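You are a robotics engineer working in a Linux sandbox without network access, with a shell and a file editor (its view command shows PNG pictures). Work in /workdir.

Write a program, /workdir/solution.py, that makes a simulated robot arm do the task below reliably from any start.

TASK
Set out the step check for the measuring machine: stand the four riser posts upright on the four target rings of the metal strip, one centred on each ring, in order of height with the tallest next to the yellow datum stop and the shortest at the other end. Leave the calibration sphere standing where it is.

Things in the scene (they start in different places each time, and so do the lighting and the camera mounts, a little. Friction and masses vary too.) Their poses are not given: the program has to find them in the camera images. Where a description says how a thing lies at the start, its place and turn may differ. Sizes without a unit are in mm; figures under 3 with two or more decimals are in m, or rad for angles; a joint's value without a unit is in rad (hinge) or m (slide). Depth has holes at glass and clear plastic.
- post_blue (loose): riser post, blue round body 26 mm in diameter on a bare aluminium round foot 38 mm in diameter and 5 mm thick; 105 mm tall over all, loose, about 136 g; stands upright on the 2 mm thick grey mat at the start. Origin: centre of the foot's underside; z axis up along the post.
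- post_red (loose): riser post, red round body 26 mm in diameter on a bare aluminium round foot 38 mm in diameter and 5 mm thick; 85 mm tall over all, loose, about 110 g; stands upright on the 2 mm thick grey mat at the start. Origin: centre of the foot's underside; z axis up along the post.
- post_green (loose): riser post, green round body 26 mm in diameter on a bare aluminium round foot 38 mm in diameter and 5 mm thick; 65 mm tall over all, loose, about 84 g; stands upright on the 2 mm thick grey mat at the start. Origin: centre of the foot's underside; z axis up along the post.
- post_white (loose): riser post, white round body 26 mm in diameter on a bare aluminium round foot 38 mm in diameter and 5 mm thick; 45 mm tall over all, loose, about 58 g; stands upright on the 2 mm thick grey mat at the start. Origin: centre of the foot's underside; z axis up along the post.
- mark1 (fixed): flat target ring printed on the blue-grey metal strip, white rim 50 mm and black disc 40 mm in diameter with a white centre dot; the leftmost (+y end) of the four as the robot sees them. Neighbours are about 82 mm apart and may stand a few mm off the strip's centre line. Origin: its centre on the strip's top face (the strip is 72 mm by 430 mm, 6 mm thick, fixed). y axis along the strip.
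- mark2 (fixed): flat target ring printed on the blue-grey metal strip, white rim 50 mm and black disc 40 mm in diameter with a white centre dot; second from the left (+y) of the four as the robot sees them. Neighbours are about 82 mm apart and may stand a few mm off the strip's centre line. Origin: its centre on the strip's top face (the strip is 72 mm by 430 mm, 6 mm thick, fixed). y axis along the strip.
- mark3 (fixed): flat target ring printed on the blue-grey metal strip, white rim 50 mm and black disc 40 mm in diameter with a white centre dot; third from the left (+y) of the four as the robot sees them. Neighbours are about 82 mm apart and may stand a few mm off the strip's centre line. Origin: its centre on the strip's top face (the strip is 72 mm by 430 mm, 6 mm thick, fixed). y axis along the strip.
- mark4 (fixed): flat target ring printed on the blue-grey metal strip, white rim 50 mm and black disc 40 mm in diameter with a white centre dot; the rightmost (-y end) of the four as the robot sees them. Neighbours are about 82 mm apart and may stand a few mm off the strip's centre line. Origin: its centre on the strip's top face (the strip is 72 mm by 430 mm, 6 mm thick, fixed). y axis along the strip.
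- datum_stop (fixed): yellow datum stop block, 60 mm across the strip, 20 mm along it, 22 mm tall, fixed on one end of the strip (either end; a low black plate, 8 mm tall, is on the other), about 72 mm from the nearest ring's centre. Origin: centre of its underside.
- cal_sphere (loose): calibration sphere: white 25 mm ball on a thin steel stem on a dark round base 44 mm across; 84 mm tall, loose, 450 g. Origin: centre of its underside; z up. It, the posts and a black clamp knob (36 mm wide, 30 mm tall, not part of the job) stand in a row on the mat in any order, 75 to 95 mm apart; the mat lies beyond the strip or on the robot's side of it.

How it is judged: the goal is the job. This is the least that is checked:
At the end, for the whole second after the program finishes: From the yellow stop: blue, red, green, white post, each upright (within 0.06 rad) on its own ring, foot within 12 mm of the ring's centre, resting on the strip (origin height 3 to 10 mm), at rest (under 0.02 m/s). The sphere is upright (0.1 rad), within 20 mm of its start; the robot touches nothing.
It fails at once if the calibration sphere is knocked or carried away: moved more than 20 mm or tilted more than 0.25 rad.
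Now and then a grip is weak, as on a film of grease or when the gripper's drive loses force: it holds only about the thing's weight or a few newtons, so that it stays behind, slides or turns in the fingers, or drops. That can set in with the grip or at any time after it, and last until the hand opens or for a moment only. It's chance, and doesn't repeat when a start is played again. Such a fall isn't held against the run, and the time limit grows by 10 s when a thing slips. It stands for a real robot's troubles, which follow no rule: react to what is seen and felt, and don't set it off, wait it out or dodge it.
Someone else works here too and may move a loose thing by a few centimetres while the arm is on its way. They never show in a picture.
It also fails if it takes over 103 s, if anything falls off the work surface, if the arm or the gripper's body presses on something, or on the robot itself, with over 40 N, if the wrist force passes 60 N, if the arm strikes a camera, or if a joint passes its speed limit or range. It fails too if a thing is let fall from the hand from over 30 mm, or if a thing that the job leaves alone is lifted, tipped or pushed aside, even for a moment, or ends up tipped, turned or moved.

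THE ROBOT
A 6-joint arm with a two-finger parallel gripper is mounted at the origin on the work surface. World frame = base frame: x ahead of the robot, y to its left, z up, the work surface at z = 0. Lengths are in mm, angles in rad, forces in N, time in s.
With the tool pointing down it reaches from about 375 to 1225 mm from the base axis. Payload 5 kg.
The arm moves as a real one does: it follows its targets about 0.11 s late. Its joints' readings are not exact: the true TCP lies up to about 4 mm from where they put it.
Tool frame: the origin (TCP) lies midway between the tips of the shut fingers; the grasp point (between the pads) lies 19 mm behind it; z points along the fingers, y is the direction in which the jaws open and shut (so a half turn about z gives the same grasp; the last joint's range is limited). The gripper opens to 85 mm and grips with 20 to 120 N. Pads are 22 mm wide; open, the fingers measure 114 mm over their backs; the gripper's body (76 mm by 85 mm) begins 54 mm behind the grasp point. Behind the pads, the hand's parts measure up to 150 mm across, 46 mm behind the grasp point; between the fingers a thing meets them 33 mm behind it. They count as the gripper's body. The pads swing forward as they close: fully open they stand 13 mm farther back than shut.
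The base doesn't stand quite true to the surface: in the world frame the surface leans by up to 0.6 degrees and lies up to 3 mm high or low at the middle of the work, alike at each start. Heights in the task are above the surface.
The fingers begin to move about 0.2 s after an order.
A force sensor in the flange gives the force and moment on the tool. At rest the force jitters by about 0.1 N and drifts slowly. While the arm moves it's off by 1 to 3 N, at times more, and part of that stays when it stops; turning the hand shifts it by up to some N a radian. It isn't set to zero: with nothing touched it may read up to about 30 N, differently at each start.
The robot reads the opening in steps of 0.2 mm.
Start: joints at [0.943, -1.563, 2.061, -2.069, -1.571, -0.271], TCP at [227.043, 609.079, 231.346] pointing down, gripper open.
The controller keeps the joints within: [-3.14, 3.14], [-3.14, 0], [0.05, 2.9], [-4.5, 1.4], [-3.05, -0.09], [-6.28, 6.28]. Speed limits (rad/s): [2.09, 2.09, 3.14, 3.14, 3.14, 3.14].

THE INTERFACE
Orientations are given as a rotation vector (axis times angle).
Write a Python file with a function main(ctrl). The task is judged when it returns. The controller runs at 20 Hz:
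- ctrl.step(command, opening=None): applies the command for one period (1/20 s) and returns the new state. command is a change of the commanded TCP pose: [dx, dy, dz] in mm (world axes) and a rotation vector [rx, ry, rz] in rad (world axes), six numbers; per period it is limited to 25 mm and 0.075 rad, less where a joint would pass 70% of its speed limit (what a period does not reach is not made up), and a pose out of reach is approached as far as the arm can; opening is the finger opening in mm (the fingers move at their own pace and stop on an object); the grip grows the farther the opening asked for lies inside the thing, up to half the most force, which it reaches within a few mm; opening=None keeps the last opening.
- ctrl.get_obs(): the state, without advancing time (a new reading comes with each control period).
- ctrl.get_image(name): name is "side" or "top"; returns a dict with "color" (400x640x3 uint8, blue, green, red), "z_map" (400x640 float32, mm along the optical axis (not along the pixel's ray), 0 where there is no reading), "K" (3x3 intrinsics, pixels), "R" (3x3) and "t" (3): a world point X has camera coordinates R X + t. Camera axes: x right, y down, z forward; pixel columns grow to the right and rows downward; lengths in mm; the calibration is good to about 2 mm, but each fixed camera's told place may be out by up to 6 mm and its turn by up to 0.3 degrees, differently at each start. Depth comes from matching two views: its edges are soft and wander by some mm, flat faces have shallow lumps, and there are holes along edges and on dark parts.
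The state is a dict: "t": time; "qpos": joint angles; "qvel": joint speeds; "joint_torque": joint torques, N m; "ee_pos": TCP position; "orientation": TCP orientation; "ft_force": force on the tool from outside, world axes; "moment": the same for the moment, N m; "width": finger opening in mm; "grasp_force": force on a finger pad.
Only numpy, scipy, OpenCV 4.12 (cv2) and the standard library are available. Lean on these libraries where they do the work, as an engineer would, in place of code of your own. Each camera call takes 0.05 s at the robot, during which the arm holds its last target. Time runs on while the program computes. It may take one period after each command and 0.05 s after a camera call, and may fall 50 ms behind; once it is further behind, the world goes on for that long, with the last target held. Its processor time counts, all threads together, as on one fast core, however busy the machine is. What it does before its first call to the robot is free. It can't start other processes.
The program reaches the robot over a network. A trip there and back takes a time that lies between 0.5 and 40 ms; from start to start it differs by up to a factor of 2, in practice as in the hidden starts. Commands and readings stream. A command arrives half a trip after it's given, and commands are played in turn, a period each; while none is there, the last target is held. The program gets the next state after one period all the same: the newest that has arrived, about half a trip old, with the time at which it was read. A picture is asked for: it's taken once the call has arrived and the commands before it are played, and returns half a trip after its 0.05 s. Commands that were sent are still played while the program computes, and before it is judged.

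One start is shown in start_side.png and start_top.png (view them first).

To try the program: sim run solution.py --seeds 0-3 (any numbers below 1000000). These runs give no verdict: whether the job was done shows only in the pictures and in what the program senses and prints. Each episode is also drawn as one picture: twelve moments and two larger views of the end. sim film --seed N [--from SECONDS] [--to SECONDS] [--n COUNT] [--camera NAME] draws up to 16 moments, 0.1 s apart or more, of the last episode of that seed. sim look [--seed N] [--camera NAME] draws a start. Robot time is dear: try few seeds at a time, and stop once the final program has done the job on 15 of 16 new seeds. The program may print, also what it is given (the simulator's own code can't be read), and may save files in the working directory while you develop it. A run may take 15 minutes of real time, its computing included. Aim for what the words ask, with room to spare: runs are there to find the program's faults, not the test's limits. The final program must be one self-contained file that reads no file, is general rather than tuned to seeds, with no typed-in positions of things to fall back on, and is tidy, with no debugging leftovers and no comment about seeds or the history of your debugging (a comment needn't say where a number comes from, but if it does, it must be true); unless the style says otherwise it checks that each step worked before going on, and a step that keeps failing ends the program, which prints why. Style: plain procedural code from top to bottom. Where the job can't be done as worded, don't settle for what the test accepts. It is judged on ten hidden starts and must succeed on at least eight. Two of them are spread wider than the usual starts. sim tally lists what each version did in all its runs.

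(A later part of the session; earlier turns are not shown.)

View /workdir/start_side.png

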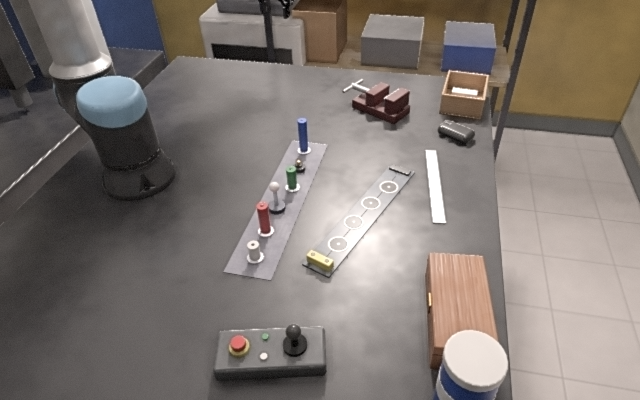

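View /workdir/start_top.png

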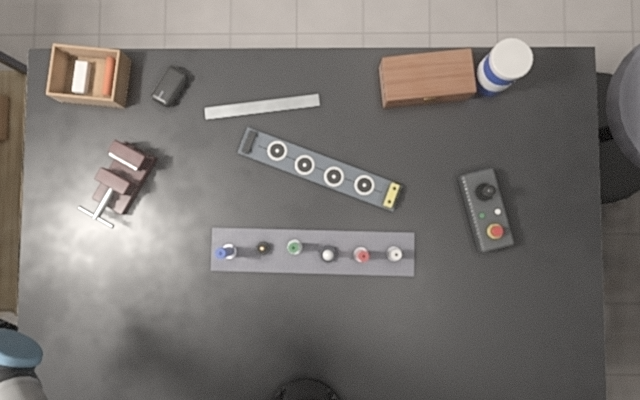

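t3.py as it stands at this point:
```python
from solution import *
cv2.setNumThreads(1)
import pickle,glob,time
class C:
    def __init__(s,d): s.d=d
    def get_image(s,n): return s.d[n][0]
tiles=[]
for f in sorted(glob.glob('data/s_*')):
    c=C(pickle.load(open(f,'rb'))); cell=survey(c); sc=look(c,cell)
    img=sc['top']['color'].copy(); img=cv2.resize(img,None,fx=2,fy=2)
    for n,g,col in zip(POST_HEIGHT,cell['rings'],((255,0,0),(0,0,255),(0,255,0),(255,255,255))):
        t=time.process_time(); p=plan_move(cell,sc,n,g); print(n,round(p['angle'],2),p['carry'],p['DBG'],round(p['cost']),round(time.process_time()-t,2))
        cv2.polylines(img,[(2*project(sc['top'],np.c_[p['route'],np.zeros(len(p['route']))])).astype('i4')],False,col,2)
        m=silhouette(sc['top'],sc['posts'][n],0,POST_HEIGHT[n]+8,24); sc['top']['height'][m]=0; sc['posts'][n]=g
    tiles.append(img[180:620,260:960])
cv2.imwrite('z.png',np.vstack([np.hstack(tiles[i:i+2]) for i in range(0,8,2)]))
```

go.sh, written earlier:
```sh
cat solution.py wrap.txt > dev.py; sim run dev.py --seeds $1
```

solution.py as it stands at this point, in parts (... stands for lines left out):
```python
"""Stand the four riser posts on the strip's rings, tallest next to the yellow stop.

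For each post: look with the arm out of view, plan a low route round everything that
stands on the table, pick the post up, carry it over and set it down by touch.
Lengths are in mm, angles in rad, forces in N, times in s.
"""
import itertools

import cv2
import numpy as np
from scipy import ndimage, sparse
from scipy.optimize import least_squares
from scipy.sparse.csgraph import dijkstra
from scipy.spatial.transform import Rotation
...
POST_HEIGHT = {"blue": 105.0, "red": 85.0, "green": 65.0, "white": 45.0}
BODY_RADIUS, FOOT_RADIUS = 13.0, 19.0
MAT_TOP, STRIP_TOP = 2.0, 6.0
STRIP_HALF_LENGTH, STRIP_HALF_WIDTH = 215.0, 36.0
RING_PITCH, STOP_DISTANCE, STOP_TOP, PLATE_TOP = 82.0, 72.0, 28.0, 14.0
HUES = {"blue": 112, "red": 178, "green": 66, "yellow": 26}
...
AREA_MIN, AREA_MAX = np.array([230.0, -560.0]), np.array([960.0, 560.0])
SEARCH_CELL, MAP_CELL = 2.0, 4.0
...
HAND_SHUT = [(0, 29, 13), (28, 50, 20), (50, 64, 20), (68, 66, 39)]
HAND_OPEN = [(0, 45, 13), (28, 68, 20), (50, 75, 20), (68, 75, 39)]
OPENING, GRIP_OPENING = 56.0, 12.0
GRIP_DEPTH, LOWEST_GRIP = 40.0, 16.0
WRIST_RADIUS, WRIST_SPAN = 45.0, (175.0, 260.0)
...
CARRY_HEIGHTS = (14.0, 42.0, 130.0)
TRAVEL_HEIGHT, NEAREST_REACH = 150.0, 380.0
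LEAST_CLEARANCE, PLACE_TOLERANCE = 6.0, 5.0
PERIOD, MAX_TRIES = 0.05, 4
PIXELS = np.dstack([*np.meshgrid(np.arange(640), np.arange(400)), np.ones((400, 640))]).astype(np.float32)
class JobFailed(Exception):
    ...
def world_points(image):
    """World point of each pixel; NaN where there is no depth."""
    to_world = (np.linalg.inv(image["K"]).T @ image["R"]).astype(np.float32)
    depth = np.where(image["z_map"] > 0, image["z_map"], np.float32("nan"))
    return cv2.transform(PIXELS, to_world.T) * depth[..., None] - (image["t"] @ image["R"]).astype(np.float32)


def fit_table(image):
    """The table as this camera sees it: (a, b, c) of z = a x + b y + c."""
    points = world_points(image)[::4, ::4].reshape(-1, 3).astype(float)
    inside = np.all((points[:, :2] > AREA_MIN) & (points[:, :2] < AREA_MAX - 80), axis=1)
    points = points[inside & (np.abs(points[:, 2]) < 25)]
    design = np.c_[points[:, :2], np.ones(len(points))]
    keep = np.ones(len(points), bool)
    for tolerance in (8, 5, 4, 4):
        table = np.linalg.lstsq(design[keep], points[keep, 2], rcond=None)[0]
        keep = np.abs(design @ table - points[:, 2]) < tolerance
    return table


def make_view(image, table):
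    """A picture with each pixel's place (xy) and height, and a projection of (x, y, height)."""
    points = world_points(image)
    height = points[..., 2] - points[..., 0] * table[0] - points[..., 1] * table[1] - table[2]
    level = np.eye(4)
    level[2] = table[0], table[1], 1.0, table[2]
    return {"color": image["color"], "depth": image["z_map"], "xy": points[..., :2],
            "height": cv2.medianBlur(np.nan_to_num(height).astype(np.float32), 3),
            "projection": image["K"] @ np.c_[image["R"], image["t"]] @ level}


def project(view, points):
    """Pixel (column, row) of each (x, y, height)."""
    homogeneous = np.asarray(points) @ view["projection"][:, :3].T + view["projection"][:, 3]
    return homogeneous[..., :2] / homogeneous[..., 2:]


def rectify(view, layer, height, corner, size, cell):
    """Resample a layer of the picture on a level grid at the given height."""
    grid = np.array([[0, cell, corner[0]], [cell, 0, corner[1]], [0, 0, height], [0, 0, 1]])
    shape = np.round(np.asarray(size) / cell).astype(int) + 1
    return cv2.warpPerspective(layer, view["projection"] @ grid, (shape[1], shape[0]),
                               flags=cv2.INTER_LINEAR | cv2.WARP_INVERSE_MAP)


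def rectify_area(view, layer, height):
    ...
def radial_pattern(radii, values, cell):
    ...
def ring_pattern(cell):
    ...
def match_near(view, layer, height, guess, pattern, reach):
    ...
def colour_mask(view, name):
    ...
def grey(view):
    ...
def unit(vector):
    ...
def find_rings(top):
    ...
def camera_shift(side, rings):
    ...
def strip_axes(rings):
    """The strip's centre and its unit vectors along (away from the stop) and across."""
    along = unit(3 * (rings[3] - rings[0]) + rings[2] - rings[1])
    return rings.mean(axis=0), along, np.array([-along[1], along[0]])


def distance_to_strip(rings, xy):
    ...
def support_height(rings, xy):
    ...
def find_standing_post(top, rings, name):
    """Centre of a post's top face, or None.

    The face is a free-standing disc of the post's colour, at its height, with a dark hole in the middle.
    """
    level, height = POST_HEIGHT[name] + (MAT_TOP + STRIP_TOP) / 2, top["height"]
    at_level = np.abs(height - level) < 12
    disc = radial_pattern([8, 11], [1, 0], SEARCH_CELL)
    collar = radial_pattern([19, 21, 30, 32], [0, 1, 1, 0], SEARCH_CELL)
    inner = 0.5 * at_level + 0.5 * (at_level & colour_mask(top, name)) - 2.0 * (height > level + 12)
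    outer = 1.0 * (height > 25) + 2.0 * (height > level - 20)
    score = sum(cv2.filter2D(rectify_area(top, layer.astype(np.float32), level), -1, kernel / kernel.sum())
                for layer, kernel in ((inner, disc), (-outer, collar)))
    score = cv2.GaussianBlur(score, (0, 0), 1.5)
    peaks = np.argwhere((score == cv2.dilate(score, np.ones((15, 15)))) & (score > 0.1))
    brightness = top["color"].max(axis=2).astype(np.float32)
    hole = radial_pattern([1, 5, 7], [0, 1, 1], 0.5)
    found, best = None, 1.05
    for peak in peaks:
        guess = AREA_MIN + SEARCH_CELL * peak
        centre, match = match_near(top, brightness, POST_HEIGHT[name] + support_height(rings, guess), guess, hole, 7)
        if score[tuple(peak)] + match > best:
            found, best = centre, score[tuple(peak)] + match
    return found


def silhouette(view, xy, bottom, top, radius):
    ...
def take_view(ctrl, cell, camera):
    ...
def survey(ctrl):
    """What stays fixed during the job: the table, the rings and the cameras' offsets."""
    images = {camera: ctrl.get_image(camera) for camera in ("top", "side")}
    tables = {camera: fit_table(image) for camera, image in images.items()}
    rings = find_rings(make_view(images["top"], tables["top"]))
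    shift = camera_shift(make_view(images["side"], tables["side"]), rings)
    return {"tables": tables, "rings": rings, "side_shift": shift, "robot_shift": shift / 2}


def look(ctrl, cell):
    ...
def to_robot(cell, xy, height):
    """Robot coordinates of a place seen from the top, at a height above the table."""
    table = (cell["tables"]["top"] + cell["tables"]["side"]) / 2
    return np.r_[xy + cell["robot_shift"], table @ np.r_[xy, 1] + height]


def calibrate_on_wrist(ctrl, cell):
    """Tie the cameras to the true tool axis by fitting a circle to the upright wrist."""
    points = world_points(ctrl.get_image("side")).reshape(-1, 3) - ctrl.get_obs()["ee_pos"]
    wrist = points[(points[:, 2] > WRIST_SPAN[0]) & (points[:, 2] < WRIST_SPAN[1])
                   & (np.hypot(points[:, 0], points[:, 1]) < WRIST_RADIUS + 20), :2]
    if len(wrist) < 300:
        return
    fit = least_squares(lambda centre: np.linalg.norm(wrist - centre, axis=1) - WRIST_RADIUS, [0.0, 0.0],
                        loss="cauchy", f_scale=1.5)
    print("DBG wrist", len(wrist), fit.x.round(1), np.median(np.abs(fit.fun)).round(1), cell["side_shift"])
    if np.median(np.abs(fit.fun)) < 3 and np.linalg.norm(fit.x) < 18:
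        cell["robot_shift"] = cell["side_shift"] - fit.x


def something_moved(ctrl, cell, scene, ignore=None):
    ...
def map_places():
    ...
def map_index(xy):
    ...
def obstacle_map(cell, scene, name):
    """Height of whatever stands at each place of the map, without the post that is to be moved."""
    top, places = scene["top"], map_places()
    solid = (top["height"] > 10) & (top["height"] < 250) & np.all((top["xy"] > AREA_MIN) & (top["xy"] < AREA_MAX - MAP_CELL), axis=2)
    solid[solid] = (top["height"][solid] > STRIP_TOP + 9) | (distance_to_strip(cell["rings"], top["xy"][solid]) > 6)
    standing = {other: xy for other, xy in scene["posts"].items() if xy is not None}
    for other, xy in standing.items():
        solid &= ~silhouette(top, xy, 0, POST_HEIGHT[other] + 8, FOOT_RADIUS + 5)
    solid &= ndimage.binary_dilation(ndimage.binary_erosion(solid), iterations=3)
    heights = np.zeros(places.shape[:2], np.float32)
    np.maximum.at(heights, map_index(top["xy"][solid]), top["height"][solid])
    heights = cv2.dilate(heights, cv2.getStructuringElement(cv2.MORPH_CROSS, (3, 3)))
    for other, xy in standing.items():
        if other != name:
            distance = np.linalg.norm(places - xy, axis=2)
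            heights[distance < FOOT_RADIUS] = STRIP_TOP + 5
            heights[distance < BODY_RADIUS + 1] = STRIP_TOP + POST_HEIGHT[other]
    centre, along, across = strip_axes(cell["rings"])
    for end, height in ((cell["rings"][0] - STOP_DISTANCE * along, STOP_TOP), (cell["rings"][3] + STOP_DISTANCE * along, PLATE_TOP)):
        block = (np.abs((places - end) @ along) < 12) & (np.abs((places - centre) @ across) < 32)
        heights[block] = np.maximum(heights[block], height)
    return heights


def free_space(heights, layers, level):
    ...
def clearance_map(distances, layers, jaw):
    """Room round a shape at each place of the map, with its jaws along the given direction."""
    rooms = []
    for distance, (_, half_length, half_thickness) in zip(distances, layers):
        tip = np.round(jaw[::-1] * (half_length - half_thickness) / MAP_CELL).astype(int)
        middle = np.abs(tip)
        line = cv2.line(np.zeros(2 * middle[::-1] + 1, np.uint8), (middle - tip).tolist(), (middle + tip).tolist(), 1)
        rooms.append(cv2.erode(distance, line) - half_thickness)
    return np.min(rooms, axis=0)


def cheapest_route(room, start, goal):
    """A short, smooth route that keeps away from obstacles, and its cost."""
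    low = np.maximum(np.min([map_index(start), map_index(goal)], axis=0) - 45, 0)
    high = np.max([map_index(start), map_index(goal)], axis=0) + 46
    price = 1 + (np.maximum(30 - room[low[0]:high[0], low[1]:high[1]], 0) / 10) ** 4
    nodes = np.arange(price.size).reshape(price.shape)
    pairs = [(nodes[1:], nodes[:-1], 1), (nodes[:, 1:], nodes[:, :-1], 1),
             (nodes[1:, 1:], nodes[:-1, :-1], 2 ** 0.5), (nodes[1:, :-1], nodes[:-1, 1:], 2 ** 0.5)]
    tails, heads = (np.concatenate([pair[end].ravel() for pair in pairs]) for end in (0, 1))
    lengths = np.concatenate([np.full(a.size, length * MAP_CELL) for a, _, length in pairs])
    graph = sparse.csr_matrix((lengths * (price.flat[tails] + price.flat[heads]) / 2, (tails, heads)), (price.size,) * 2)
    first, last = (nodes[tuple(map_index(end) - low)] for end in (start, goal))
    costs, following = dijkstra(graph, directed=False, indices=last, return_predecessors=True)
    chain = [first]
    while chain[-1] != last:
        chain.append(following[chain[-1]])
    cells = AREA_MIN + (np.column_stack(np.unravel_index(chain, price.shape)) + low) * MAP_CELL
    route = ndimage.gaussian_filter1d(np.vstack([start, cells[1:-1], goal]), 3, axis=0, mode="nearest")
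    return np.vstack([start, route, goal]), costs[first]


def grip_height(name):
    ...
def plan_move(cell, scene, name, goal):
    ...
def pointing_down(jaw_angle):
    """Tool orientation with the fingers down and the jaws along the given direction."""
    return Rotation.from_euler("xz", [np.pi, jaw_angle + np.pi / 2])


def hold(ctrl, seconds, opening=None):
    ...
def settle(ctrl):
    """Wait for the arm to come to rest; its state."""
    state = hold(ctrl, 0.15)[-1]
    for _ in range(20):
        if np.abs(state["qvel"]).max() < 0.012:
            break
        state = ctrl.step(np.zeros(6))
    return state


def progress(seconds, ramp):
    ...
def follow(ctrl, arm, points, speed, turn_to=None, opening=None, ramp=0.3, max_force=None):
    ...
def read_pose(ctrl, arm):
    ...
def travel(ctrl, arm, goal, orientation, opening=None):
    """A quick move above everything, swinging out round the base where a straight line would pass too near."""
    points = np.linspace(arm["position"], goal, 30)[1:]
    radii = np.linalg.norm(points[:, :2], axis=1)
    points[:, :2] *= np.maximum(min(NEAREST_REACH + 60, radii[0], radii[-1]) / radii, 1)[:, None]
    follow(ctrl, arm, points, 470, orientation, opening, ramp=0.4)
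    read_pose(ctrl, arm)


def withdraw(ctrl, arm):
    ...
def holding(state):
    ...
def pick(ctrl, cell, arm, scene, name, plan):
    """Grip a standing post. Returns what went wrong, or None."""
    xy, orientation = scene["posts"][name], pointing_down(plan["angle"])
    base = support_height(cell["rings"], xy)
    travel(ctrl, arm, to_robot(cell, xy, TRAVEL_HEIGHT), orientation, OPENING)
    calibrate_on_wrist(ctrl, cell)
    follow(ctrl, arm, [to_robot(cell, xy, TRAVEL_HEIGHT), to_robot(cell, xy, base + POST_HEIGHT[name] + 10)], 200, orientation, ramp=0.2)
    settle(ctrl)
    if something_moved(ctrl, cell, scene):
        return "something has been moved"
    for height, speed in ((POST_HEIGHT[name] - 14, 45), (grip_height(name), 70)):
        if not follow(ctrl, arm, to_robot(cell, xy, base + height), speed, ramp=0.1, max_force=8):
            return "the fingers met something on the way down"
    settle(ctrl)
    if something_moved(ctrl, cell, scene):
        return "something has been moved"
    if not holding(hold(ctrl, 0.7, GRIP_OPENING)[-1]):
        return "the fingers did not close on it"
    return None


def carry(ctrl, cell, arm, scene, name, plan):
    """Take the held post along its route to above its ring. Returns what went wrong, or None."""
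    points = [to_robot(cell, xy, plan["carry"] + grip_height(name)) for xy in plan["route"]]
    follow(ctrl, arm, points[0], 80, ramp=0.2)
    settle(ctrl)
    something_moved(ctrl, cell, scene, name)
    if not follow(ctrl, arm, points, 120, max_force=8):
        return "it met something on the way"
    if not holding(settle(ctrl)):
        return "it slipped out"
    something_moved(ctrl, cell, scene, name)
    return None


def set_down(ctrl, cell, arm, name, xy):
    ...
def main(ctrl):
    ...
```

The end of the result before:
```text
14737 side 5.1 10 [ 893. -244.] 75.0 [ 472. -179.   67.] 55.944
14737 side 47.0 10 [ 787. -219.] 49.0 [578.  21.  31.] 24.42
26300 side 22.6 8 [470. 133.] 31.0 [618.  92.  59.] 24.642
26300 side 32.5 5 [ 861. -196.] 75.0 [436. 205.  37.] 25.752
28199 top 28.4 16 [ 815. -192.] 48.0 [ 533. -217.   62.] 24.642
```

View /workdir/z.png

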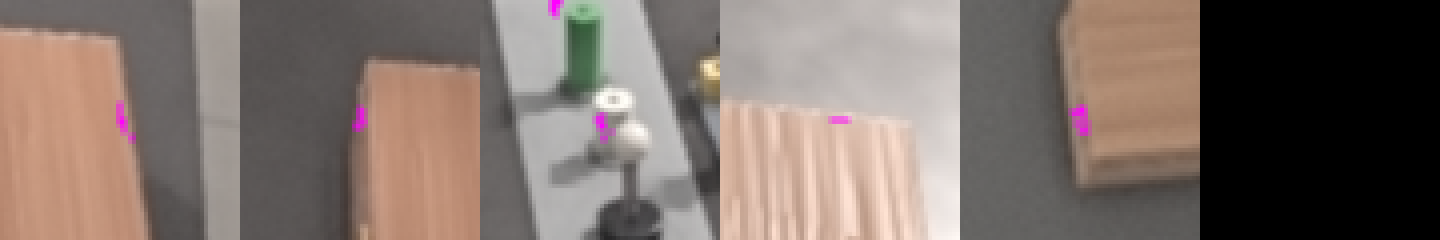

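```bash
cd /workdir; cat > solution.py <<'E'
"""Stand the four riser posts on the strip's rings, tallest next to the yellow stop.

For each post: look with the arm out of view, plan a low route round everything that
stands on the table, pick the post up, carry it over and set it down by touch. If the grip
weakens, the post is set down on the way and found again by the next look.
Lengths are in mm, angles in rad, forces in N, times in s; heights are above the table.
"""
import itertools

import cv2
import numpy as np
from scipy import ndimage, sparse
from scipy.optimize import least_squares
from scipy.sparse.csgraph import dijkstra
from scipy.spatial import KDTree
from scipy.spatial.transform import Rotation

# The posts, in the order in which they are to stand from the yellow stop.
POST_HEIGHT = {"blue": 105.0, "red": 85.0, "green": 65.0, "white": 45.0}
BODY_RADIUS, FOOT_RADIUS, FOOT_THICKNESS = 13.0, 19.0, 5.0
MAT_TOP, STRIP_TOP = 2.0, 6.0
STRIP_HALF_LENGTH, STRIP_HALF_WIDTH = 215.0, 36.0
RING_PITCH, STOP_DISTANCE, STOP_TOP, PLATE_TOP = 82.0, 72.0, 28.0, 14.0
HUES = {"blue": 112, "red": 178, "green": 66, "yellow": 26}

# The part of the table that is searched and mapped: rows run along x, columns along y.
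AREA_MIN, AREA_MAX = np.array([230.0, -560.0]), np.array([960.0, 560.0])
SEARCH_CELL, MAP_CELL = 2.0, 4.0

# The hand as a stack of rounded bars: (height above the TCP, half length along the jaws, half thickness).
HAND_SHUT = [(0, 29, 13), (28, 50, 20), (50, 64, 20), (68, 66, 39)]
HAND_OPEN = [(0, 45, 13), (28, 68, 20), (50, 75, 20), (68, 75, 39)]
FOOT = [(0, FOOT_RADIUS, FOOT_RADIUS)]
WRIST_RADIUS, WRIST_SPAN = 45.0, (175.0, 260.0)
OPENING, GRIP_OPENING, FIRM_GRIP = 56.0, 12.0, 35.0
GRIP_DEPTH, LOWEST_GRIP = 40.0, 16.0

# Heights of the foot while it is carried, lowest first: a post that slips from low down stays upright.
CARRY_HEIGHTS = (14.0, 42.0, 130.0)
TRAVEL_HEIGHT, NEAREST_REACH = 150.0, 380.0
GRIP_ROOM, ROUTE_ROOM, PLACE_TOLERANCE = 4.0, 10.0, 6.0
PERIOD, MAX_TRIES, MAX_BLOCKED_LOOKS = 0.05, 5, 3

CONTACT, WEAK_GRIP, MOVED = "unexpected contact", "the grip is weak", "something has been moved"

PIXELS = np.dstack([*np.meshgrid(np.arange(640), np.arange(400)), np.ones((400, 640))]).astype(np.float32)


# ---------------------------------------------------------------- pictures

def world_points(image):
    """World point of each pixel; NaN where there is no depth."""
    to_world = (image["R"].T @ np.linalg.inv(image["K"])).astype(np.float32)
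    depth = np.where(image["z_map"] > 0, image["z_map"], np.float32("nan"))
    return cv2.transform(PIXELS, to_world) * depth[..., None] - (image["t"] @ image["R"]).astype(np.float32)


def in_area(xy):
    return np.all((xy > AREA_MIN) & (xy < AREA_MAX - MAP_CELL), axis=-1)


def fit_table(image):
    """The table as this camera sees it: (a, b, c) of z = a x + b y + c."""
    points = world_points(image)[::4, ::4].reshape(-1, 3).astype(float)
    points = points[in_area(points[:, :2]) & (np.abs(points[:, 2]) < 25)]
    design = np.c_[points[:, :2], np.ones(len(points))]
    keep = np.ones(len(points), bool)
    for tolerance in (8, 5, 4, 4):
        table = np.linalg.lstsq(design[keep], points[keep, 2], rcond=None)[0]
        keep = np.abs(design @ table - points[:, 2]) < tolerance
    return table


def make_view(image, table):
    """A picture with each pixel's place (xy) and height, and the projection of (x, y, height)."""
    points = world_points(image)
    height = points[..., 2] - points[..., 0] * table[0] - points[..., 1] * table[1] - table[2]
    level = np.eye(4)
    level[2] = table[0], table[1], 1.0, table[2]
    return {"color": image["color"], "depth": image["z_map"], "xy": points[..., :2],
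            "height": cv2.medianBlur(np.nan_to_num(height).astype(np.float32), 3),
            "projection": image["K"] @ np.c_[image["R"], image["t"]] @ level}


def project(view, points):
    """Pixel (column, row) of each (x, y, height)."""
    homogeneous = points @ view["projection"][:, :3].T + view["projection"][:, 3]
    return homogeneous[..., :2] / homogeneous[..., 2:]


def silhouette(view, xy, height, radius):
    """Mask of the pixels covered by an upright cylinder that stands on the table."""
    angles = np.linspace(0, 2 * np.pi, 16, endpoint=False)
    rim = xy + radius * np.c_[np.cos(angles), np.sin(angles)]
    corners = project(view, np.vstack([np.c_[rim, np.full(16, level)] for level in (0, height)]))
    mask = np.zeros(view["depth"].shape, np.uint8)
    return cv2.fillConvexPoly(mask, cv2.convexHull(np.round(corners).astype(np.int32)), 1) > 0


def rectify(view, layer, height, corner, size, spacing):
    """Resample a layer of the picture on a level grid at the given height."""
    grid = np.array([[0, spacing, corner[0]], [spacing, 0, corner[1]], [0, 0, height], [0, 0, 1]])
    rows, columns = np.round(np.asarray(size) / spacing).astype(int) + 1
    return cv2.warpPerspective(layer.astype(np.float32), view["projection"] @ grid, (columns, rows),
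                               flags=cv2.INTER_LINEAR | cv2.WARP_INVERSE_MAP)


def rectify_area(view, layer, height):
    return rectify(view, layer, height, AREA_MIN, AREA_MAX - AREA_MIN, SEARCH_CELL)


def radial_pattern(radii, values, spacing):
    """A round pattern that takes the given values at the given radii."""
    half = int(radii[-1] / spacing)
    steps = np.arange(-half, half + 1) * spacing
    return np.interp(np.hypot(*np.meshgrid(steps, steps)), radii, values).astype(np.float32)


def ring_pattern(spacing):
    return radial_pattern([2, 5, 18.5, 21.5, 23.5, 26.5, 30], [1, 0, 0, 1, 1, 0.35, 0.35], spacing)


def match_near(view, height, guess, pattern, reach):
    """Centre and score of the best match of a brightness pattern (0.5 mm spacing) near a guess."""
    half = reach + (len(pattern) - 1) / 4
    patch = rectify(view, brightness(view), height, guess - half, (2 * half, 2 * half), 0.5)
    _, score, _, (column, row) = cv2.minMaxLoc(cv2.matchTemplate(patch, pattern, cv2.TM_CCOEFF_NORMED))
    return guess - reach + 0.5 * np.array([row, column]), score


def brightness(view):
    return cv2.cvtColor(view["color"], cv2.COLOR_BGR2HSV)[..., 2]


def colour_mask(view, name):
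    hue, saturation, value = cv2.split(cv2.cvtColor(view["color"], cv2.COLOR_BGR2HSV))
    if name == "white":
        return (saturation < 35) & (value > 150)
    hue_error = np.abs((hue.astype(np.int16) - HUES[name] + 90) % 180 - 90)
    return (hue_error < 16) & (saturation > 30) & (value > 40)


def strongest_peaks(score, least):
    """Indices of up to eight local maxima, best first."""
    peaks = np.argwhere((score == cv2.dilate(score, np.ones((17, 17)))) & (score > least))
    return peaks[np.argsort(-score[tuple(peaks.T)])[:8]]


def unit(vector):
    return vector / np.linalg.norm(vector)


# ---------------------------------------------------------------- finding things

def find_rings(top):
    """The four ring centres from the yellow stop onward, or None."""
    pattern = ring_pattern(SEARCH_CELL)
    score = cv2.matchTemplate(rectify_area(top, brightness(top), STRIP_TOP), pattern, cv2.TM_CCOEFF_NORMED)
    candidates = AREA_MIN + (strongest_peaks(score, 0.4) + len(pattern) // 2) * SEARCH_CELL
    for four in itertools.combinations(candidates, 4):
        rings = np.array(sorted(four, key=lambda centre: centre[1]))
        if np.all(np.abs(np.linalg.norm(np.diff(rings, axis=0), axis=1) - RING_PITCH) < 20):
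            break
    else:
        return None
    rings = np.array([match_near(top, STRIP_TOP, ring, ring_pattern(0.5), 4)[0] for ring in rings])
    along = unit(rings[3] - rings[0])
    yellow = top["xy"][colour_mask(top, "yellow") & (top["height"] > 19)]
    counts = [np.sum(np.linalg.norm(yellow - end, axis=1) < 40)
              for end in (rings[0] - STOP_DISTANCE * along, rings[3] + STOP_DISTANCE * along)]
    if max(counts) < 20:
        return None
    return rings if counts[0] > counts[1] else rings[::-1]


def camera_shift(side, rings):
    """What to add to a place seen from the top to get the place seen from the side, or None."""
    matches = [match_near(side, STRIP_TOP, ring, ring_pattern(0.5), 24) for ring in rings]
    shifts = [centre - ring for (centre, score), ring in zip(matches, rings) if score > 0.5]
    return np.median(shifts, axis=0) if shifts else None


def strip_axes(rings):
    """The strip's centre and its unit vectors along (away from the stop) and across."""
    along = unit(3 * (rings[3] - rings[0]) + rings[2] - rings[1])
    return rings.mean(axis=0), along, np.array([-along[1], along[0]])


def distance_to_strip(rings, xy):
    """Distance to the strip's edge, negative on the strip."""
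    centre, along, across = strip_axes(rings)
    return np.maximum(np.abs((xy - centre) @ along) - STRIP_HALF_LENGTH,
                      np.abs((xy - centre) @ across) - STRIP_HALF_WIDTH)


def support_height(rings, xy):
    return STRIP_TOP if distance_to_strip(rings, xy) < 5 else MAT_TOP


def find_standing_post(top, rings, name):
    """Centre of a post's top face, or None.

    The face is a free-standing disc of the post's colour, at its height, with a dark hole in the middle.
    """
    level, height = POST_HEIGHT[name] + (MAT_TOP + STRIP_TOP) / 2, top["height"]
    at_level = np.abs(height - level) < 12
    disc = radial_pattern([8, 11], [1, 0], SEARCH_CELL)
    collar = radial_pattern([19, 21, 30, 32], [0, 1, 1, 0], SEARCH_CELL)
    in_disc = 0.5 * at_level + 0.5 * (at_level & colour_mask(top, name)) - 2.0 * (height > level + 12)
    in_collar = -1.0 * (height > 25) - 2.0 * (height > level - 20)
    score = sum(cv2.filter2D(rectify_area(top, layer, level), -1, kernel / kernel.sum())
                for layer, kernel in ((in_disc, disc), (in_collar, collar)))
    score = cv2.GaussianBlur(score, (0, 0), 1.5)
    hole = radial_pattern([1, 5, 7], [0, 1, 1], 0.5)
    found, best = None, 1.0
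    for peak in strongest_peaks(score, 0.05):
        guess = AREA_MIN + SEARCH_CELL * peak
        centre, match = match_near(top, POST_HEIGHT[name] + support_height(rings, guess), guess, hole, 9)
        if score[tuple(peak)] + match > best:
            found, best = centre, score[tuple(peak)] + match
    return found


def survey(ctrl):
    """What stays fixed during the job (the table, the rings, the cameras' offsets), or None."""
    for _ in range(MAX_TRIES):
        images = {camera: ctrl.get_image(camera) for camera in ("top", "side")}
        tables = {camera: fit_table(image) for camera, image in images.items()}
        rings = find_rings(make_view(images["top"], tables["top"]))
        shift = None if rings is None else camera_shift(make_view(images["side"], tables["side"]), rings)
        if shift is not None:
            return {"tables": tables, "rings": rings, "side_shift": shift,
                    "robot_shift": shift / 2, "calibrated": False}
    return None


def look(ctrl, site):
    """Both views, and where the standing posts are. The arm must be out of the way."""
    scene = {camera: make_view(ctrl.get_image(camera), table) for camera, table in site["tables"].items()}
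    places = {name: find_standing_post(scene["top"], site["rings"], name) for name in POST_HEIGHT}
    scene["posts"] = {name: xy for name, xy in places.items() if xy is not None}
    return scene


def to_robot(site, xy, height):
    """Robot coordinates of a place seen from the top, at a height above the table."""
    table = (site["tables"]["top"] + site["tables"]["side"]) / 2
    return np.r_[xy + site["robot_shift"], table @ np.r_[xy, 1] + height]


def calibrate_on_wrist(ctrl, site):
    """Tie the cameras to the true tool axis by fitting a circle to the upright wrist, if it is in view."""
    points = world_points(ctrl.get_image("side")).reshape(-1, 3) - ctrl.get_obs()["ee_pos"]
    wrist = points[(points[:, 2] > WRIST_SPAN[0]) & (points[:, 2] < WRIST_SPAN[1])
                   & (np.hypot(points[:, 0], points[:, 1]) < WRIST_RADIUS + 20), :2]
    if len(wrist) < 600:
        return
    fit = least_squares(lambda centre: np.linalg.norm(wrist - centre, axis=1) - WRIST_RADIUS, [0.0, 0.0],
                        loss="cauchy", f_scale=1.5)
    if np.median(np.abs(fit.fun)) < 3 and np.linalg.norm(fit.x) < 20:
        site["robot_shift"], site["calibrated"] = site["side_shift"] - fit.x, True


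def something_moved(ctrl, site, scene, route, held=None):
    """Whether a camera now sees through a place near the route where a thing stood at the last look."""
    for camera, shift in (("top", 0), ("side", site["side_shift"])):
        before = scene[camera]
        farthest = cv2.dilate(np.where(before["depth"] > 0, before["depth"], np.float32(1e4)), np.ones((3, 3)))
        vacated = (before["height"] > 14) & (before["height"] < 120) & (before["depth"] > 0)
        if held:
            vacated &= ~silhouette(before, scene["posts"][held] + shift, POST_HEIGHT[held] + 12, FOOT_RADIUS + 6)
        # Depth edges flicker, so a change counts only if two pictures show it.
        for _ in range(2):
            vacated &= ctrl.get_image(camera)["z_map"] > farthest + 8
            vacated[vacated] = KDTree(route).query(before["xy"][vacated])[0] < 140
            areas = cv2.connectedComponentsWithStats(vacated.astype(np.uint8))[2][1:, cv2.CC_STAT_AREA]
            if areas.max(initial=0) < 12:
                break
        else:
            return True
    return False


# ---------------------------------------------------------------- planning

def map_places():
    axes = [np.arange(low, high + 1, MAP_CELL) for low, high in zip(AREA_MIN, AREA_MAX)]
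    return np.dstack(np.meshgrid(*axes, indexing="ij"))


def map_index(xy):
    return tuple(np.round((xy - AREA_MIN) / MAP_CELL).astype(int).T)


def obstacle_map(rings, scene, name):
    """Height of whatever stands at each place of the map, without the post that is to be moved."""
    top, places = scene["top"], map_places()
    solid = (top["height"] > MAT_TOP + 8) & (top["height"] < 250) & in_area(top["xy"])
    solid[solid] = (top["height"][solid] > STRIP_TOP + 9) | (distance_to_strip(rings, top["xy"][solid]) > 6)
    for post, xy in scene["posts"].items():
        solid &= ~silhouette(top, xy, POST_HEIGHT[post] + 8, FOOT_RADIUS + 5)
    solid &= ndimage.binary_dilation(ndimage.binary_erosion(solid), iterations=3)
    heights = np.zeros(places.shape[:2], np.float32)
    np.maximum.at(heights, map_index(top["xy"][solid]), top["height"][solid])
    heights = cv2.dilate(heights, cv2.getStructuringElement(cv2.MORPH_CROSS, (3, 3)))

    centre, along, across = strip_axes(rings)
    shapes = [((np.abs((places - end) @ along) < 12) & (np.abs((places - centre) @ across) < 32), height)
              for end, height in ((rings[0] - STOP_DISTANCE * along, STOP_TOP),
                                  (rings[3] + STOP_DISTANCE * along, PLATE_TOP))]
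    for post, xy in scene["posts"].items():
        if post != name:
            distance = np.linalg.norm(places - xy, axis=2)
            shapes += [(distance < FOOT_RADIUS, STRIP_TOP + FOOT_THICKNESS),
                       (distance < BODY_RADIUS + 1, STRIP_TOP + POST_HEIGHT[post])]
    for shape, height in shapes:
        heights[shape] = np.maximum(heights[shape], height)
    return heights


def free_space(heights, layers, level):
    """For each layer of a shape held at a level: the distance to whatever comes near that layer's height."""
    return [cv2.distanceTransform((heights < level + rise - 6).astype(np.uint8), cv2.DIST_L2, 5) * MAP_CELL
            for rise, _, _ in layers]


def room_map(distances, layers, jaw_angle):
    """Room round a shape at each place of the map, with its jaws along the given direction."""
    direction, rooms = np.array([np.sin(jaw_angle), np.cos(jaw_angle)]), []
    for distance, (_, half_length, half_thickness) in zip(distances, layers):
        tip = np.round(direction * (half_length - half_thickness) / MAP_CELL).astype(int)
        middle = np.abs(tip)
        line = np.zeros(2 * middle[::-1] + 1, np.uint8)
        cv2.line(line, (middle - tip).tolist(), (middle + tip).tolist(), 1)
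        rooms.append(cv2.erode(distance, line) - half_thickness)
    return np.min(rooms, axis=0)


def crowding(room):
    return (np.maximum(30 - room, 0) / 10) ** 4


def cheapest_route(room, start, goal):
    """A short, smooth route that keeps away from obstacles, and its cost."""
    ends = np.array([map_index(start), map_index(goal)])
    low, high = np.maximum(ends.min(axis=0) - 45, 0), ends.max(axis=0) + 46
    price = 1 + crowding(room[low[0]:high[0], low[1]:high[1]])
    nodes = np.arange(price.size).reshape(price.shape)
    links = [(nodes[1:], nodes[:-1], 1), (nodes[:, 1:], nodes[:, :-1], 1),
             (nodes[1:, 1:], nodes[:-1, :-1], 2 ** 0.5), (nodes[1:, :-1], nodes[:-1, 1:], 2 ** 0.5)]
    tails, heads = (np.concatenate([link[end].ravel() for link in links]) for end in (0, 1))
    lengths = np.concatenate([np.full(tail.size, length * MAP_CELL) for tail, _, length in links])
    weights = lengths * (price.flat[tails] + price.flat[heads]) / 2
    graph = sparse.csr_matrix((weights, (tails, heads)), (price.size, price.size))
    first, last = nodes[tuple((ends - low).T)]
    costs, following = dijkstra(graph, directed=False, indices=last, return_predecessors=True)
    chain = [first]
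    while chain[-1] != last:
        chain.append(following[chain[-1]])
    corners = AREA_MIN + (np.column_stack(np.unravel_index(chain, price.shape)) + low) * MAP_CELL
    smooth = ndimage.gaussian_filter1d(np.vstack([start, corners[1:-1], goal]), 3, axis=0, mode="nearest")
    return np.vstack([start, smooth, goal]), costs[first]


def route_is_clear(room, route):
    """Whether there is room all along a route; near its ends it may be as tight as they are."""
    rooms, needed = room[map_index(route)], np.full(len(route), ROUTE_ROOM)
    for end in (0, -1):
        near = np.linalg.norm(route - route[end], axis=1) < 25
        needed[near] = np.minimum(needed[near], rooms[end] - 2)
    return np.all(rooms >= needed)


def jaw_choices(heights, grip, start, goal):
    """Up to five (cost, jaw angle) that leave the open hand room at both ends, best first."""
    space, choices = free_space(heights, HAND_OPEN, MAT_TOP + grip), []
    for angle in np.radians(np.arange(-90, 90, 15)):
        room = room_map(space, HAND_OPEN, angle)[map_index(np.array([start, goal]))].min()
        if room >= GRIP_ROOM:
            # Jaws near the x direction leave the post in the side camera's view.
            choices.append((40 * crowding(room) + 150 * np.sin(angle - 0.2) ** 2, angle))
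    return sorted(choices)[:5]


def plan_move(rings, scene, name, goal):
    """Grip height, jaw direction, carrying height and route for a standing post, or None if there is no room."""
    start, heights = scene["posts"][name], obstacle_map(rings, scene, name)
    if room_map(free_space(heights, FOOT, CARRY_HEIGHTS[0]), FOOT, 0)[map_index(goal)] < GRIP_ROOM:
        return None
    nearest = min(NEAREST_REACH, np.linalg.norm(start), np.linalg.norm(goal))
    in_reach = np.linalg.norm(map_places(), axis=2) - nearest + 20
    deep_grip = max(POST_HEIGHT[name] - GRIP_DEPTH, LOWEST_GRIP)
    for grip in (deep_grip, deep_grip + 12):
        choices = jaw_choices(heights, grip, start, goal)
        loaded_hand = FOOT + [(rise + grip, *size) for rise, *size in HAND_SHUT]
        for carry_height in CARRY_HEIGHTS:
            space, plans = free_space(heights, loaded_hand, carry_height), []
            for jaw_cost, angle in choices:
                room = np.minimum(room_map(space, loaded_hand, angle), in_reach)
                route, cost = cheapest_route(room, start, goal)
                if route_is_clear(room, route):
                    plans.append({"name": name, "cost": cost + jaw_cost, "grip": grip, "angle": angle,
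                                  "carry_height": carry_height, "route": route})
            if plans:
                return min(plans, key=lambda plan: plan["cost"])
    return None


# ---------------------------------------------------------------- moving the arm

def pointing_down(jaw_angle):
    """Tool orientation with the fingers down and the jaws along the given direction."""
    return Rotation.from_euler("xz", [np.pi, jaw_angle + np.pi / 2])


def hold(ctrl, seconds, opening=None):
    """Keep the arm's target for a while; the last state."""
    for _ in range(round(seconds / PERIOD)):
        state = ctrl.step(np.zeros(6), opening)
    return state


def settle(ctrl):
    """Wait for the arm to come to rest; its state."""
    state = hold(ctrl, 0.15)
    for _ in range(20):
        if np.abs(state["qvel"]).max() < 0.012:
            break
        state = ctrl.step(np.zeros(6))
    return state


def take_pose(arm, state):
    """Take a pose read at rest as the commanded pose."""
    arm["position"], arm["orientation"] = np.array(state["ee_pos"]), Rotation.from_rotvec(state["orientation"])


def holds_firmly(state):
    return abs(state["width"] - 2 * BODY_RADIUS) < 4 and state["grasp_force"] > FIRM_GRIP


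def progress(seconds, ramp):
    """Share of the way done after each period, with a smooth start and stop."""
    count, edge = max(int(np.ceil(seconds / PERIOD)), 1), max(round(ramp / PERIOD), 1)
    speeds = np.convolve(np.ones(count), np.hanning(edge + 2)[1:-1] + 0.5)
    return np.cumsum(speeds) / speeds.sum()


def follow(ctrl, arm, points, speed, ramp=0.2, turn_to=None, opening=None, max_force=None, watch_grip=False):
    """Move the TCP through the points, at one speed or at a speed for each.

    Stops early and returns CONTACT if the force changes by max_force, or WEAK_GRIP if a watched grip weakens.
    """
    points = np.vstack([arm["position"], points])
    times = np.r_[0, np.cumsum(np.linalg.norm(np.diff(points, axis=0), axis=1) / speed + 1e-9)]
    turn = np.zeros(3) if turn_to is None else (turn_to * arm["orientation"].inv()).as_rotvec()
    shares = progress(max(times[-1], np.linalg.norm(turn) / 1.2), ramp)
    rest_force = np.array(ctrl.get_obs()["ft_force"])
    for share, part in zip(shares, np.diff(shares, prepend=0)):
        target = np.array([np.interp(share * times[-1], times, axis) for axis in points.T])
        state = ctrl.step(np.r_[target - arm["position"], part * turn], opening)
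        arm["position"], arm["orientation"] = target, Rotation.from_rotvec(part * turn) * arm["orientation"]
        if max_force and np.linalg.norm(state["ft_force"] - rest_force) > max_force:
            # The target runs ahead of the arm: take it back to where the contact was felt.
            back = state["ee_pos"] - target
            ctrl.step(np.r_[back / max(np.linalg.norm(back) / 24, 1), np.zeros(3)])
            take_pose(arm, settle(ctrl))
            return CONTACT
        if watch_grip and not holds_firmly(state):
            settle(ctrl)
            return WEAK_GRIP
    return None


def travel(ctrl, arm, goal, orientation=None, opening=None):
    """A quick move above everything, swinging out round the base where a straight line would pass too near."""
    points = np.linspace(arm["position"], goal, 30)
    radii = np.linalg.norm(points[:, :2], axis=1)
    points[:, :2] *= np.maximum(min(NEAREST_REACH + 60, radii[0], radii[-1]) / radii, 1)[:, None]
    follow(ctrl, arm, points, 470, 0.4, orientation, opening)
    take_pose(arm, settle(ctrl))


def withdraw(ctrl, arm):
    """Open the hand, rise clear of the things and go back to where both cameras see the work."""
    if ctrl.get_obs()["width"] < OPENING - 5:
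        hold(ctrl, 0.45, OPENING)
    follow(ctrl, arm, np.r_[arm["position"][:2], max(arm["position"][2], TRAVEL_HEIGHT)], 250)
    travel(ctrl, arm, arm["lookout"])


# ---------------------------------------------------------------- moving a post

def pick(ctrl, site, arm, scene, plan):
    """Close the hand on a standing post. Returns what went wrong, or None."""
    xy, orientation = plan["route"][0], pointing_down(plan["angle"])
    base = support_height(site["rings"], xy)
    top = base + POST_HEIGHT[plan["name"]]
    travel(ctrl, arm, to_robot(site, xy, TRAVEL_HEIGHT), orientation, OPENING)
    calibrate_on_wrist(ctrl, site)
    if not site["calibrated"]:
        travel(ctrl, arm, to_robot(site, site["rings"].mean(axis=0), TRAVEL_HEIGHT))
        calibrate_on_wrist(ctrl, site)
        travel(ctrl, arm, to_robot(site, xy, TRAVEL_HEIGHT))
    if something_moved(ctrl, site, scene, plan["route"]):
        return MOVED
    follow(ctrl, arm, [to_robot(site, xy, TRAVEL_HEIGHT), to_robot(site, xy, top + 8)], 200, turn_to=orientation)
    settle(ctrl)
    if something_moved(ctrl, site, scene, plan["route"]):
        return MOVED
    # Slowly while the fingertips pass the post's top, in case one lands on it.
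    descent = [to_robot(site, xy, height) for height in (top + 2, top - 12, base + plan["grip"])]
    if follow(ctrl, arm, descent, np.array([50, 22, 70]), 0.1, max_force=6):
        return CONTACT
    settle(ctrl)
    if something_moved(ctrl, site, scene, plan["route"]):
        return MOVED
    return None if holds_firmly(hold(ctrl, 0.65, GRIP_OPENING)) else "no firm grip on it"


def carrying_points(site, plan):
    return np.array([to_robot(site, xy, plan["carry_height"] + plan["grip"]) for xy in plan["route"]])


def carrying_speeds(rings, route):
    """Speed for each point: slow where a foot that had slid down would run into the strip's edge."""
    distance = distance_to_strip(rings, route)
    closing = -np.gradient(distance) / (np.linalg.norm(np.gradient(route, axis=0), axis=1) + 1e-6)
    at_edge = np.abs(distance - FOOT_RADIUS) < 12
    return np.where(at_edge, 35 / np.maximum(closing, 35 / 130), 130)


def carry(ctrl, site, arm, scene, plan):
    """Take the held post along its route to above its ring. Returns what went wrong, or None."""
    points, speeds = carrying_points(site, plan), carrying_speeds(site["rings"], plan["route"])
    if follow(ctrl, arm, points[0], 80, watch_grip=True):
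        return WEAK_GRIP
    for leg in np.array_split(np.arange(len(points)), 1 + len(points) // 60):
        if not holds_firmly(settle(ctrl)):
            return WEAK_GRIP
        if something_moved(ctrl, site, scene, plan["route"][leg[0]:], plan["name"]):
            return MOVED
        trouble = follow(ctrl, arm, points[leg], speeds[leg], 0.25, max_force=6, watch_grip=True)
        if trouble:
            return trouble
    settle(ctrl)
    return None


def go_to_flat_place(ctrl, site, arm, plan, trouble):
    """After trouble on the route, go along it to the nearest place where the foot is off the strip's edge."""
    points, distance = carrying_points(site, plan), distance_to_strip(site["rings"], plan["route"])
    points[:, 2] += arm["position"][2] - points[KDTree(points[:, :2]).query(arm["position"][:2])[1], 2]
    here = KDTree(points).query(arm["position"])[1]
    if trouble == CONTACT:
        here = max(here - 2, 0)
        follow(ctrl, arm, points[here], 40)
        settle(ctrl)
    # Stay on this side of the edge: the foot may have slid down below it.
    flat = distance < -12 if distance[here] < 0 else distance > FOOT_RADIUS + 8
    flat[0] = flat[0] or not flat.any()
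    there = min(np.flatnonzero(flat), key=lambda index: abs(index - here))
    if there != here:
        way = np.linspace(here, there, abs(there - here) + 1).round().astype(int)
        follow(ctrl, arm, points[way], 40, max_force=6)
        settle(ctrl)


def set_down(ctrl, site, arm, plan):
    """Lower the post until it is felt to stand. A weak grip slides over it instead, so the way is limited."""
    spot = arm["position"][:2]
    xy = spot - site["robot_shift"]
    level = to_robot(site, xy, support_height(site["rings"], xy) + plan["grip"])[2]
    heights = np.minimum(level + np.array([35, 12, -6]), arm["position"][2])
    follow(ctrl, arm, [np.r_[spot, z] for z in heights], np.array([80, 25, 9]), 0.1, max_force=3.5)


def move_post(ctrl, site, arm, scene, plan):
    """One try at taking a post to its ring; ends with the arm at the lookout. Returns what went wrong, or None."""
    trouble = pick(ctrl, site, arm, scene, plan)
    if not trouble:
        trouble = carry(ctrl, site, arm, scene, plan)
        if trouble:
            go_to_flat_place(ctrl, site, arm, plan, trouble)
        set_down(ctrl, site, arm, plan)
    withdraw(ctrl, arm)
    return trouble


def main(ctrl):
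    cv2.setNumThreads(1)
    arm = {}
    take_pose(arm, ctrl.get_obs())
    arm["lookout"] = arm["position"]
    site = survey(ctrl)
    if site is None:
        print("Stopped: the strip's four rings and its yellow stop were not found.")
        return
    goals = dict(zip(POST_HEIGHT, site["rings"]))
    tries, blocked_looks = dict.fromkeys(POST_HEIGHT, 0), 0
    while True:
        scene = look(ctrl, site)
        errors = {name: np.linalg.norm(xy - goals[name]) for name, xy in scene["posts"].items()}
        unseen = [name for name in POST_HEIGHT if name not in errors]
        waiting = [name for name, error in errors.items() if error > PLACE_TOLERANCE]
        if not waiting and not unseen:
            print("Done. Distance from the ring's centre:",
                  ", ".join(f"{name} {error:.1f} mm" for name, error in errors.items()))
            return
        plan = next(filter(None, (plan_move(site["rings"], scene, name, goals[name]) for name in waiting)), None)
        if plan is None:
            blocked_looks += 1
            if blocked_looks == MAX_BLOCKED_LOOKS:
                print(f"Stopped: posts not seen standing: {unseen}; posts with no room to move: {waiting}.")
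                return
            continue
        name, blocked_looks = plan["name"], 0
        if tries[name] == MAX_TRIES:
            print(f"Stopped: the {name} post is not on its ring after {MAX_TRIES} tries.")
            return
        tries[name] += 1
        trouble = move_post(ctrl, site, arm, scene, plan)
        if trouble:
            print(f"The {name} post, try {tries[name]}: {trouble}.")
E
cat > wrap.txt <<'E'


import pickle as _pk, os as _os
_main = main; _look=look; _mp=move_post
def look(ctrl, site):
    s=_look(ctrl,site); print(' t',round(ctrl.get_obs()['t'],1),{n:(xy-dict(zip(POST_HEIGHT,site['rings']))[n]).round().astype(int).tolist() for n,xy in s['posts'].items()}); return s
def move_post(ctrl,site,arm,scene,p):
    if p['carry_height']>14 or abs(p['angle'])>.8: print('  plan',p['name'],p['grip'],round(p['angle'],2),p['carry_height'])
    return _mp(ctrl,site,arm,scene,p)
class _Log:
    def __init__(s, c): s.c=c; s.st=[]; s.im=[]
    def step(s, cmd, opening=None):
        o=s.c.step(cmd, opening); s.st.append((np.array(cmd),opening,o)); return o
    def get_obs(s): return s.c.get_obs()
    def get_image(s, n):
        i=s.c.get_image(n); s.im.append((n,s.c.get_obs(),i)); return i
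def main(ctrl):
    L=_Log(ctrl)
    try: _main(L)
    finally:
        k='log/%d.pkl'%int(abs(L.im[0][2]['t'][0])*1000); print('LOG',k)
        _pk.dump(L.st,open(k,'wb'))
        for j in range(0,len(L.im),25): _pk.dump(L.im[j:j+25],open(k+'.%03d'%j,'wb'))
E
cat > t3.py <<'E'
from solution import *
cv2.setNumThreads(1)
import pickle,glob,time
class C:
    def __init__(s,d): s.d=d
    def get_image(s,n): return s.d[n][0]
for f in sorted(glob.glob('data/s_*')):
    c=C(pickle.load(open(f,'rb'))); cell=survey(c); sc=look(c,cell); o=[]
    for n,g in zip(POST_HEIGHT,cell['rings']):
        p=plan_move(cell['rings'],sc,n,g); r=p['route']; o.append((p['grip'],p['carry_height'],round(p['cost']),round(float((np.linalg.norm(np.diff(r,axis=0),axis=1)/carrying_speeds(cell['rings'],r)[1:]).sum()),1)))
        m=silhouette(sc['top'],sc['posts'][n],POST_HEIGHT[n]+8,24); sc['top']['height'][m]=0; sc['posts'][n]=g
    print(cell['side_shift'],cell['rings'][0],o)
E
python3 t3.py && sh go.sh 5-10
```

```text
[-6.  -4.5] [462.  218.5] [(65.0, 14.0, 352, 3.1), (45.0, 14.0, 137, 1.5), (25.0, 14.0, 175, 1.7), (16.0, 14.0, 148, 1.7)]
[  5.25 -11.  ] [ 591. -216.] [(65.0, 14.0, 140, 1.5), (45.0, 14.0, 482, 4.1), (25.0, 14.0, 185, 1.8), (16.0, 14.0, 118, 1.3)]
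[1.5  4.25] [576.  157.5] [(65.0, 14.0, 285, 2.3), (45.0, 14.0, 482, 4.0), (25.0, 14.0, 543, 4.6), (16.0, 14.0, 538, 4.0)]
[-2.5  5.5] [ 376.  -230.5] [(65.0, 14.0, 362, 2.8), (45.0, 14.0, 284, 2.4), (25.0, 14.0, 230, 2.2), (16.0, 14.0, 335, 2.9)]
[4.5 7.5] [ 417.5 -176.5] [(65.0, 14.0, 125, 1.4), (45.0, 14.0, 257, 2.3), (25.0, 14.0, 130, 1.4), (16.0, 14.0, 200, 1.8)]
[-1.  -0.5] [702.  34.] [(65.0, 14.0, 214, 2.1), (45.0, 14.0, 242, 2.3), (25.0, 14.0, 270, 2.5), (16.0, 14.0, 215, 2.0)]
[-3.  5.] [628.5  99.5] [(65.0, 14.0, 238, 2.3), (45.0, 14.0, 354, 3.1), (25.0, 14.0, 261, 2.5), (16.0, 14.0, 412, 3.3)]
[ 0.25 -3.5 ] [ 457.5 -116.5] [(65.0, 14.0, 126, 1.4), (45.0, 14.0, 160, 1.6), (25.0, 14.0, 483, 4.1), (16.0, 14.0, 349, 1.8)]
seed 5: ran (67.34 s, 2.2 s of it while the program computed)
  peaks (forces smoothed over 0.04 s; joint_speed as a share of its limit): {'wrist_N': 11.86, 'joint_speed': 0.53}
  printed:
     t 0.6 {'blue': [-179, -82], 'red': [-170, -170], 'green': [-185, 167], 'white': [-168, 78]}
     t 13.8 {'blue': [0, -1], 'red': [-169, -170], 'green': [-184, 167], 'white': [-168, 78]}
    The red post, try 1: the grip is weak.
     t 24.3 {'blue': [0, -1], 'red': [-169, -170], 'green': [-185, 167], 'white': [-168, 78]}
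     t 38.3 {'blue': [0, -1], 'red': [0, -1], 'green': [-185, 167], 'white': [-168, 78]}
     t 52.1 {'blue': [0, -1], 'red': [0, -1], 'green': [0, 0], 'white': [-168, 78]}
     t 65.9 {'blue': [0, -1], 'red': [0, -1], 'green': [0, 0], 'white': [1, 0]}
    Done. Distance from the ring's centre: blue 1.1 mm, red 1.1 mm, green 0.5 mm, white 1.1 mm
    LOG log/28199.pkl
seed 6: ran (53.29 s, 1.77 s of it while the program computed)
  peaks (forces smoothed over 0.04 s; joint_speed as a share of its limit): {'wrist_N': 17.87, 'joint_speed': 0.52}
  printed:
     t 0.6 {'blue': [107, -39], 'red': [125, 206], 'green': [107, 40], 'white': [104, -120]}
     t 13.4 {'blue': [2, 0], 'red': [125, 206], 'green': [107, 40], 'white': [104, -120]}
     t 26.5 {'blue': [2, 0], 'red': [2, 0], 'green': [107, 40], 'white': [104, -120]}
     t 38.9 {'blue': [2, 0], 'red': [2, 0], 'green': [2, 0], 'white': [104, -120]}
     t 51.8 {'blue': [2, 0], 'red': [2, 0], 'green': [2, 0], 'white': [1, -2]}
    Done. Distance from the ring's centre: blue 2.0 mm, red 2.5 mm, green 1.6 mm, white 1.8 mm
    LOG log/49625.pkl
seed 7: ran (70.28 s, 1.67 s of it while the program computed)
  peaks (forces smoothed over 0.04 s; joint_speed as a share of its limit): {'wrist_N': 14.28, 'joint_speed': 0.53}
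  printed:
     t 0.5 {'blue': [-182, -128], 'red': [-145, -292], 'green': [-210, 118], 'white': [-234, 280]}
     t 13.6 {'blue': [-2, 0], 'red': [-145, -292], 'green': [-211, 118], 'white': [-234, 280]}
    The red post, try 1: the grip is weak.
     t 25.8 {'blue': [-2, 0], 'red': [-116, -258], 'green': [-210, 118], 'white': [-234, 280]}
     t 40.5 {'blue': [-2, 0], 'red': [-2, 0], 'green': [-210, 118], 'white': [-234, 280]}
     t 54.1 {'blue': [-2, 0], 'red': [-2, 0], 'green': [0, 2], 'white': [-234, 280]}
     t 68.9 {'blue': [-2, 0], 'red': [-2, 0], 'green': [0, 2], 'white': [0, 2]}
    Done. Distance from the ring's centre: blue 1.6 mm, red 2.5 mm, green 1.6 mm, white 2.1 mm
    LOG log/32092.pkl
seed 8: ran (59.34 s, 1.63 s of it while the program computed)
  peaks (forces smoothed over 0.04 s; joint_speed as a share of its limit): {'wrist_N': 14.56, 'joint_speed': 0.52}
  printed:
     t 0.6 {'blue': [204, -413], 'red': [206, -426], 'green': [118, -14], 'white': [134, -8]}
     t 16.1 {'blue': [-2, -2], 'red': [206, -426], 'green': [118, -14], 'white': [134, -8]}
     t 33.2 {'blue': [-2, -1], 'red': [-2, -1], 'green': [118, -13], 'white': [134, -8]}
     t 45.3 {'blue': [-2, -1], 'red': [-2, -1], 'green': [-1, 0], 'white': [134, -8]}
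     t 57.9 {'blue': [-2, -2], 'red': [-2, -1], 'green': [-1, 0], 'white': [-1, 0]}
    Done. Distance from the ring's centre: blue 2.1 mm, red 1.8 mm, green 1.0 mm, white 1.0 mm
    LOG log/59865.pkl
seed 9: ran (63.63 s, 1.11 s of it while the program computed)
  peaks (forces smoothed over 0.04 s; joint_speed as a share of its limit): {'wrist_N': 12.1, 'joint_speed': 0.5}
  printed:
     t 0.4 {'blue': [-118, -132], 'red': [-196, 117], 'green': [-92, -208], 'white': [-168, 44]}
     t 13.4 {'blue': [-2, -2], 'red': [-196, 117], 'green': [-92, -208], 'white': [-168, 44]}
     t 25.9 {'blue': [-2, -2], 'red': [-2, 0], 'green': [-92, -208], 'white': [-168, 44]}
    The green post, try 1: the grip is weak.
     t 37.3 {'blue': [-2, -2], 'red': [-2, 0], 'green': [-94, -209], 'white': [-168, 44]}
     t 50.5 {'blue': [-2, -2], 'red': [-2, 0], 'green': [0, 0], 'white': [-168, 44]}
     t 62.2 {'blue': [-2, -2], 'red': [-2, 0], 'green': [0, 0], 'white': [-2, 0]}
    Done. Distance from the ring's centre: blue 2.1 mm, red 1.6 mm, green 0.5 mm, white 1.6 mm
    LOG log/17972.pkl
seed 10: ran (57.53 s, 1.32 s of it while the program computed)
  peaks (forces smoothed over 0.04 s; joint_speed as a share of its limit): {'wrist_N': 22.35, 'joint_speed': 0.53}
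  printed:
     t 0.5 {'blue': [205, 18], 'red': [170, -228], 'green': [224, 16], 'white': [212, -147]}
     t 13.9 {'blue': [0, 0], 'red': [170, -228], 'green': [224, 16], 'white': [212, -147]}
     t 29.2 {'blue': [0, 0], 'red': [-2, 0], 'green': [224, 16], 'white': [212, -147]}
     t 42.5 {'blue': [0, 0], 'red': [-2, 0], 'green': [-2, 0], 'white': [212, -147]}
     t 56.2 {'blue': [0, 0], 'red': [-2, 0], 'green': [-2, 0], 'white': [1, 0]}
    Done. Distance from the ring's centre: blue 0.5 mm, red 2.1 mm, green 1.6 mm, white 1.1 mm
    LOG log/56047.pkl
seed 5 drawn, picture: /workdir/pics/film_23_5.png
seed 6 drawn, picture: /workdir/pics/film_23_6.png
seed 7 drawn, picture: /workdir/pics/film_23_7.png
seed 8 drawn, picture: /workdir/pics/film_23_8.png
seed 9 drawn, picture: /workdir/pics/film_23_9.png
seed 10 drawn, picture: /workdir/pics/film_23_10.png
6 run
```

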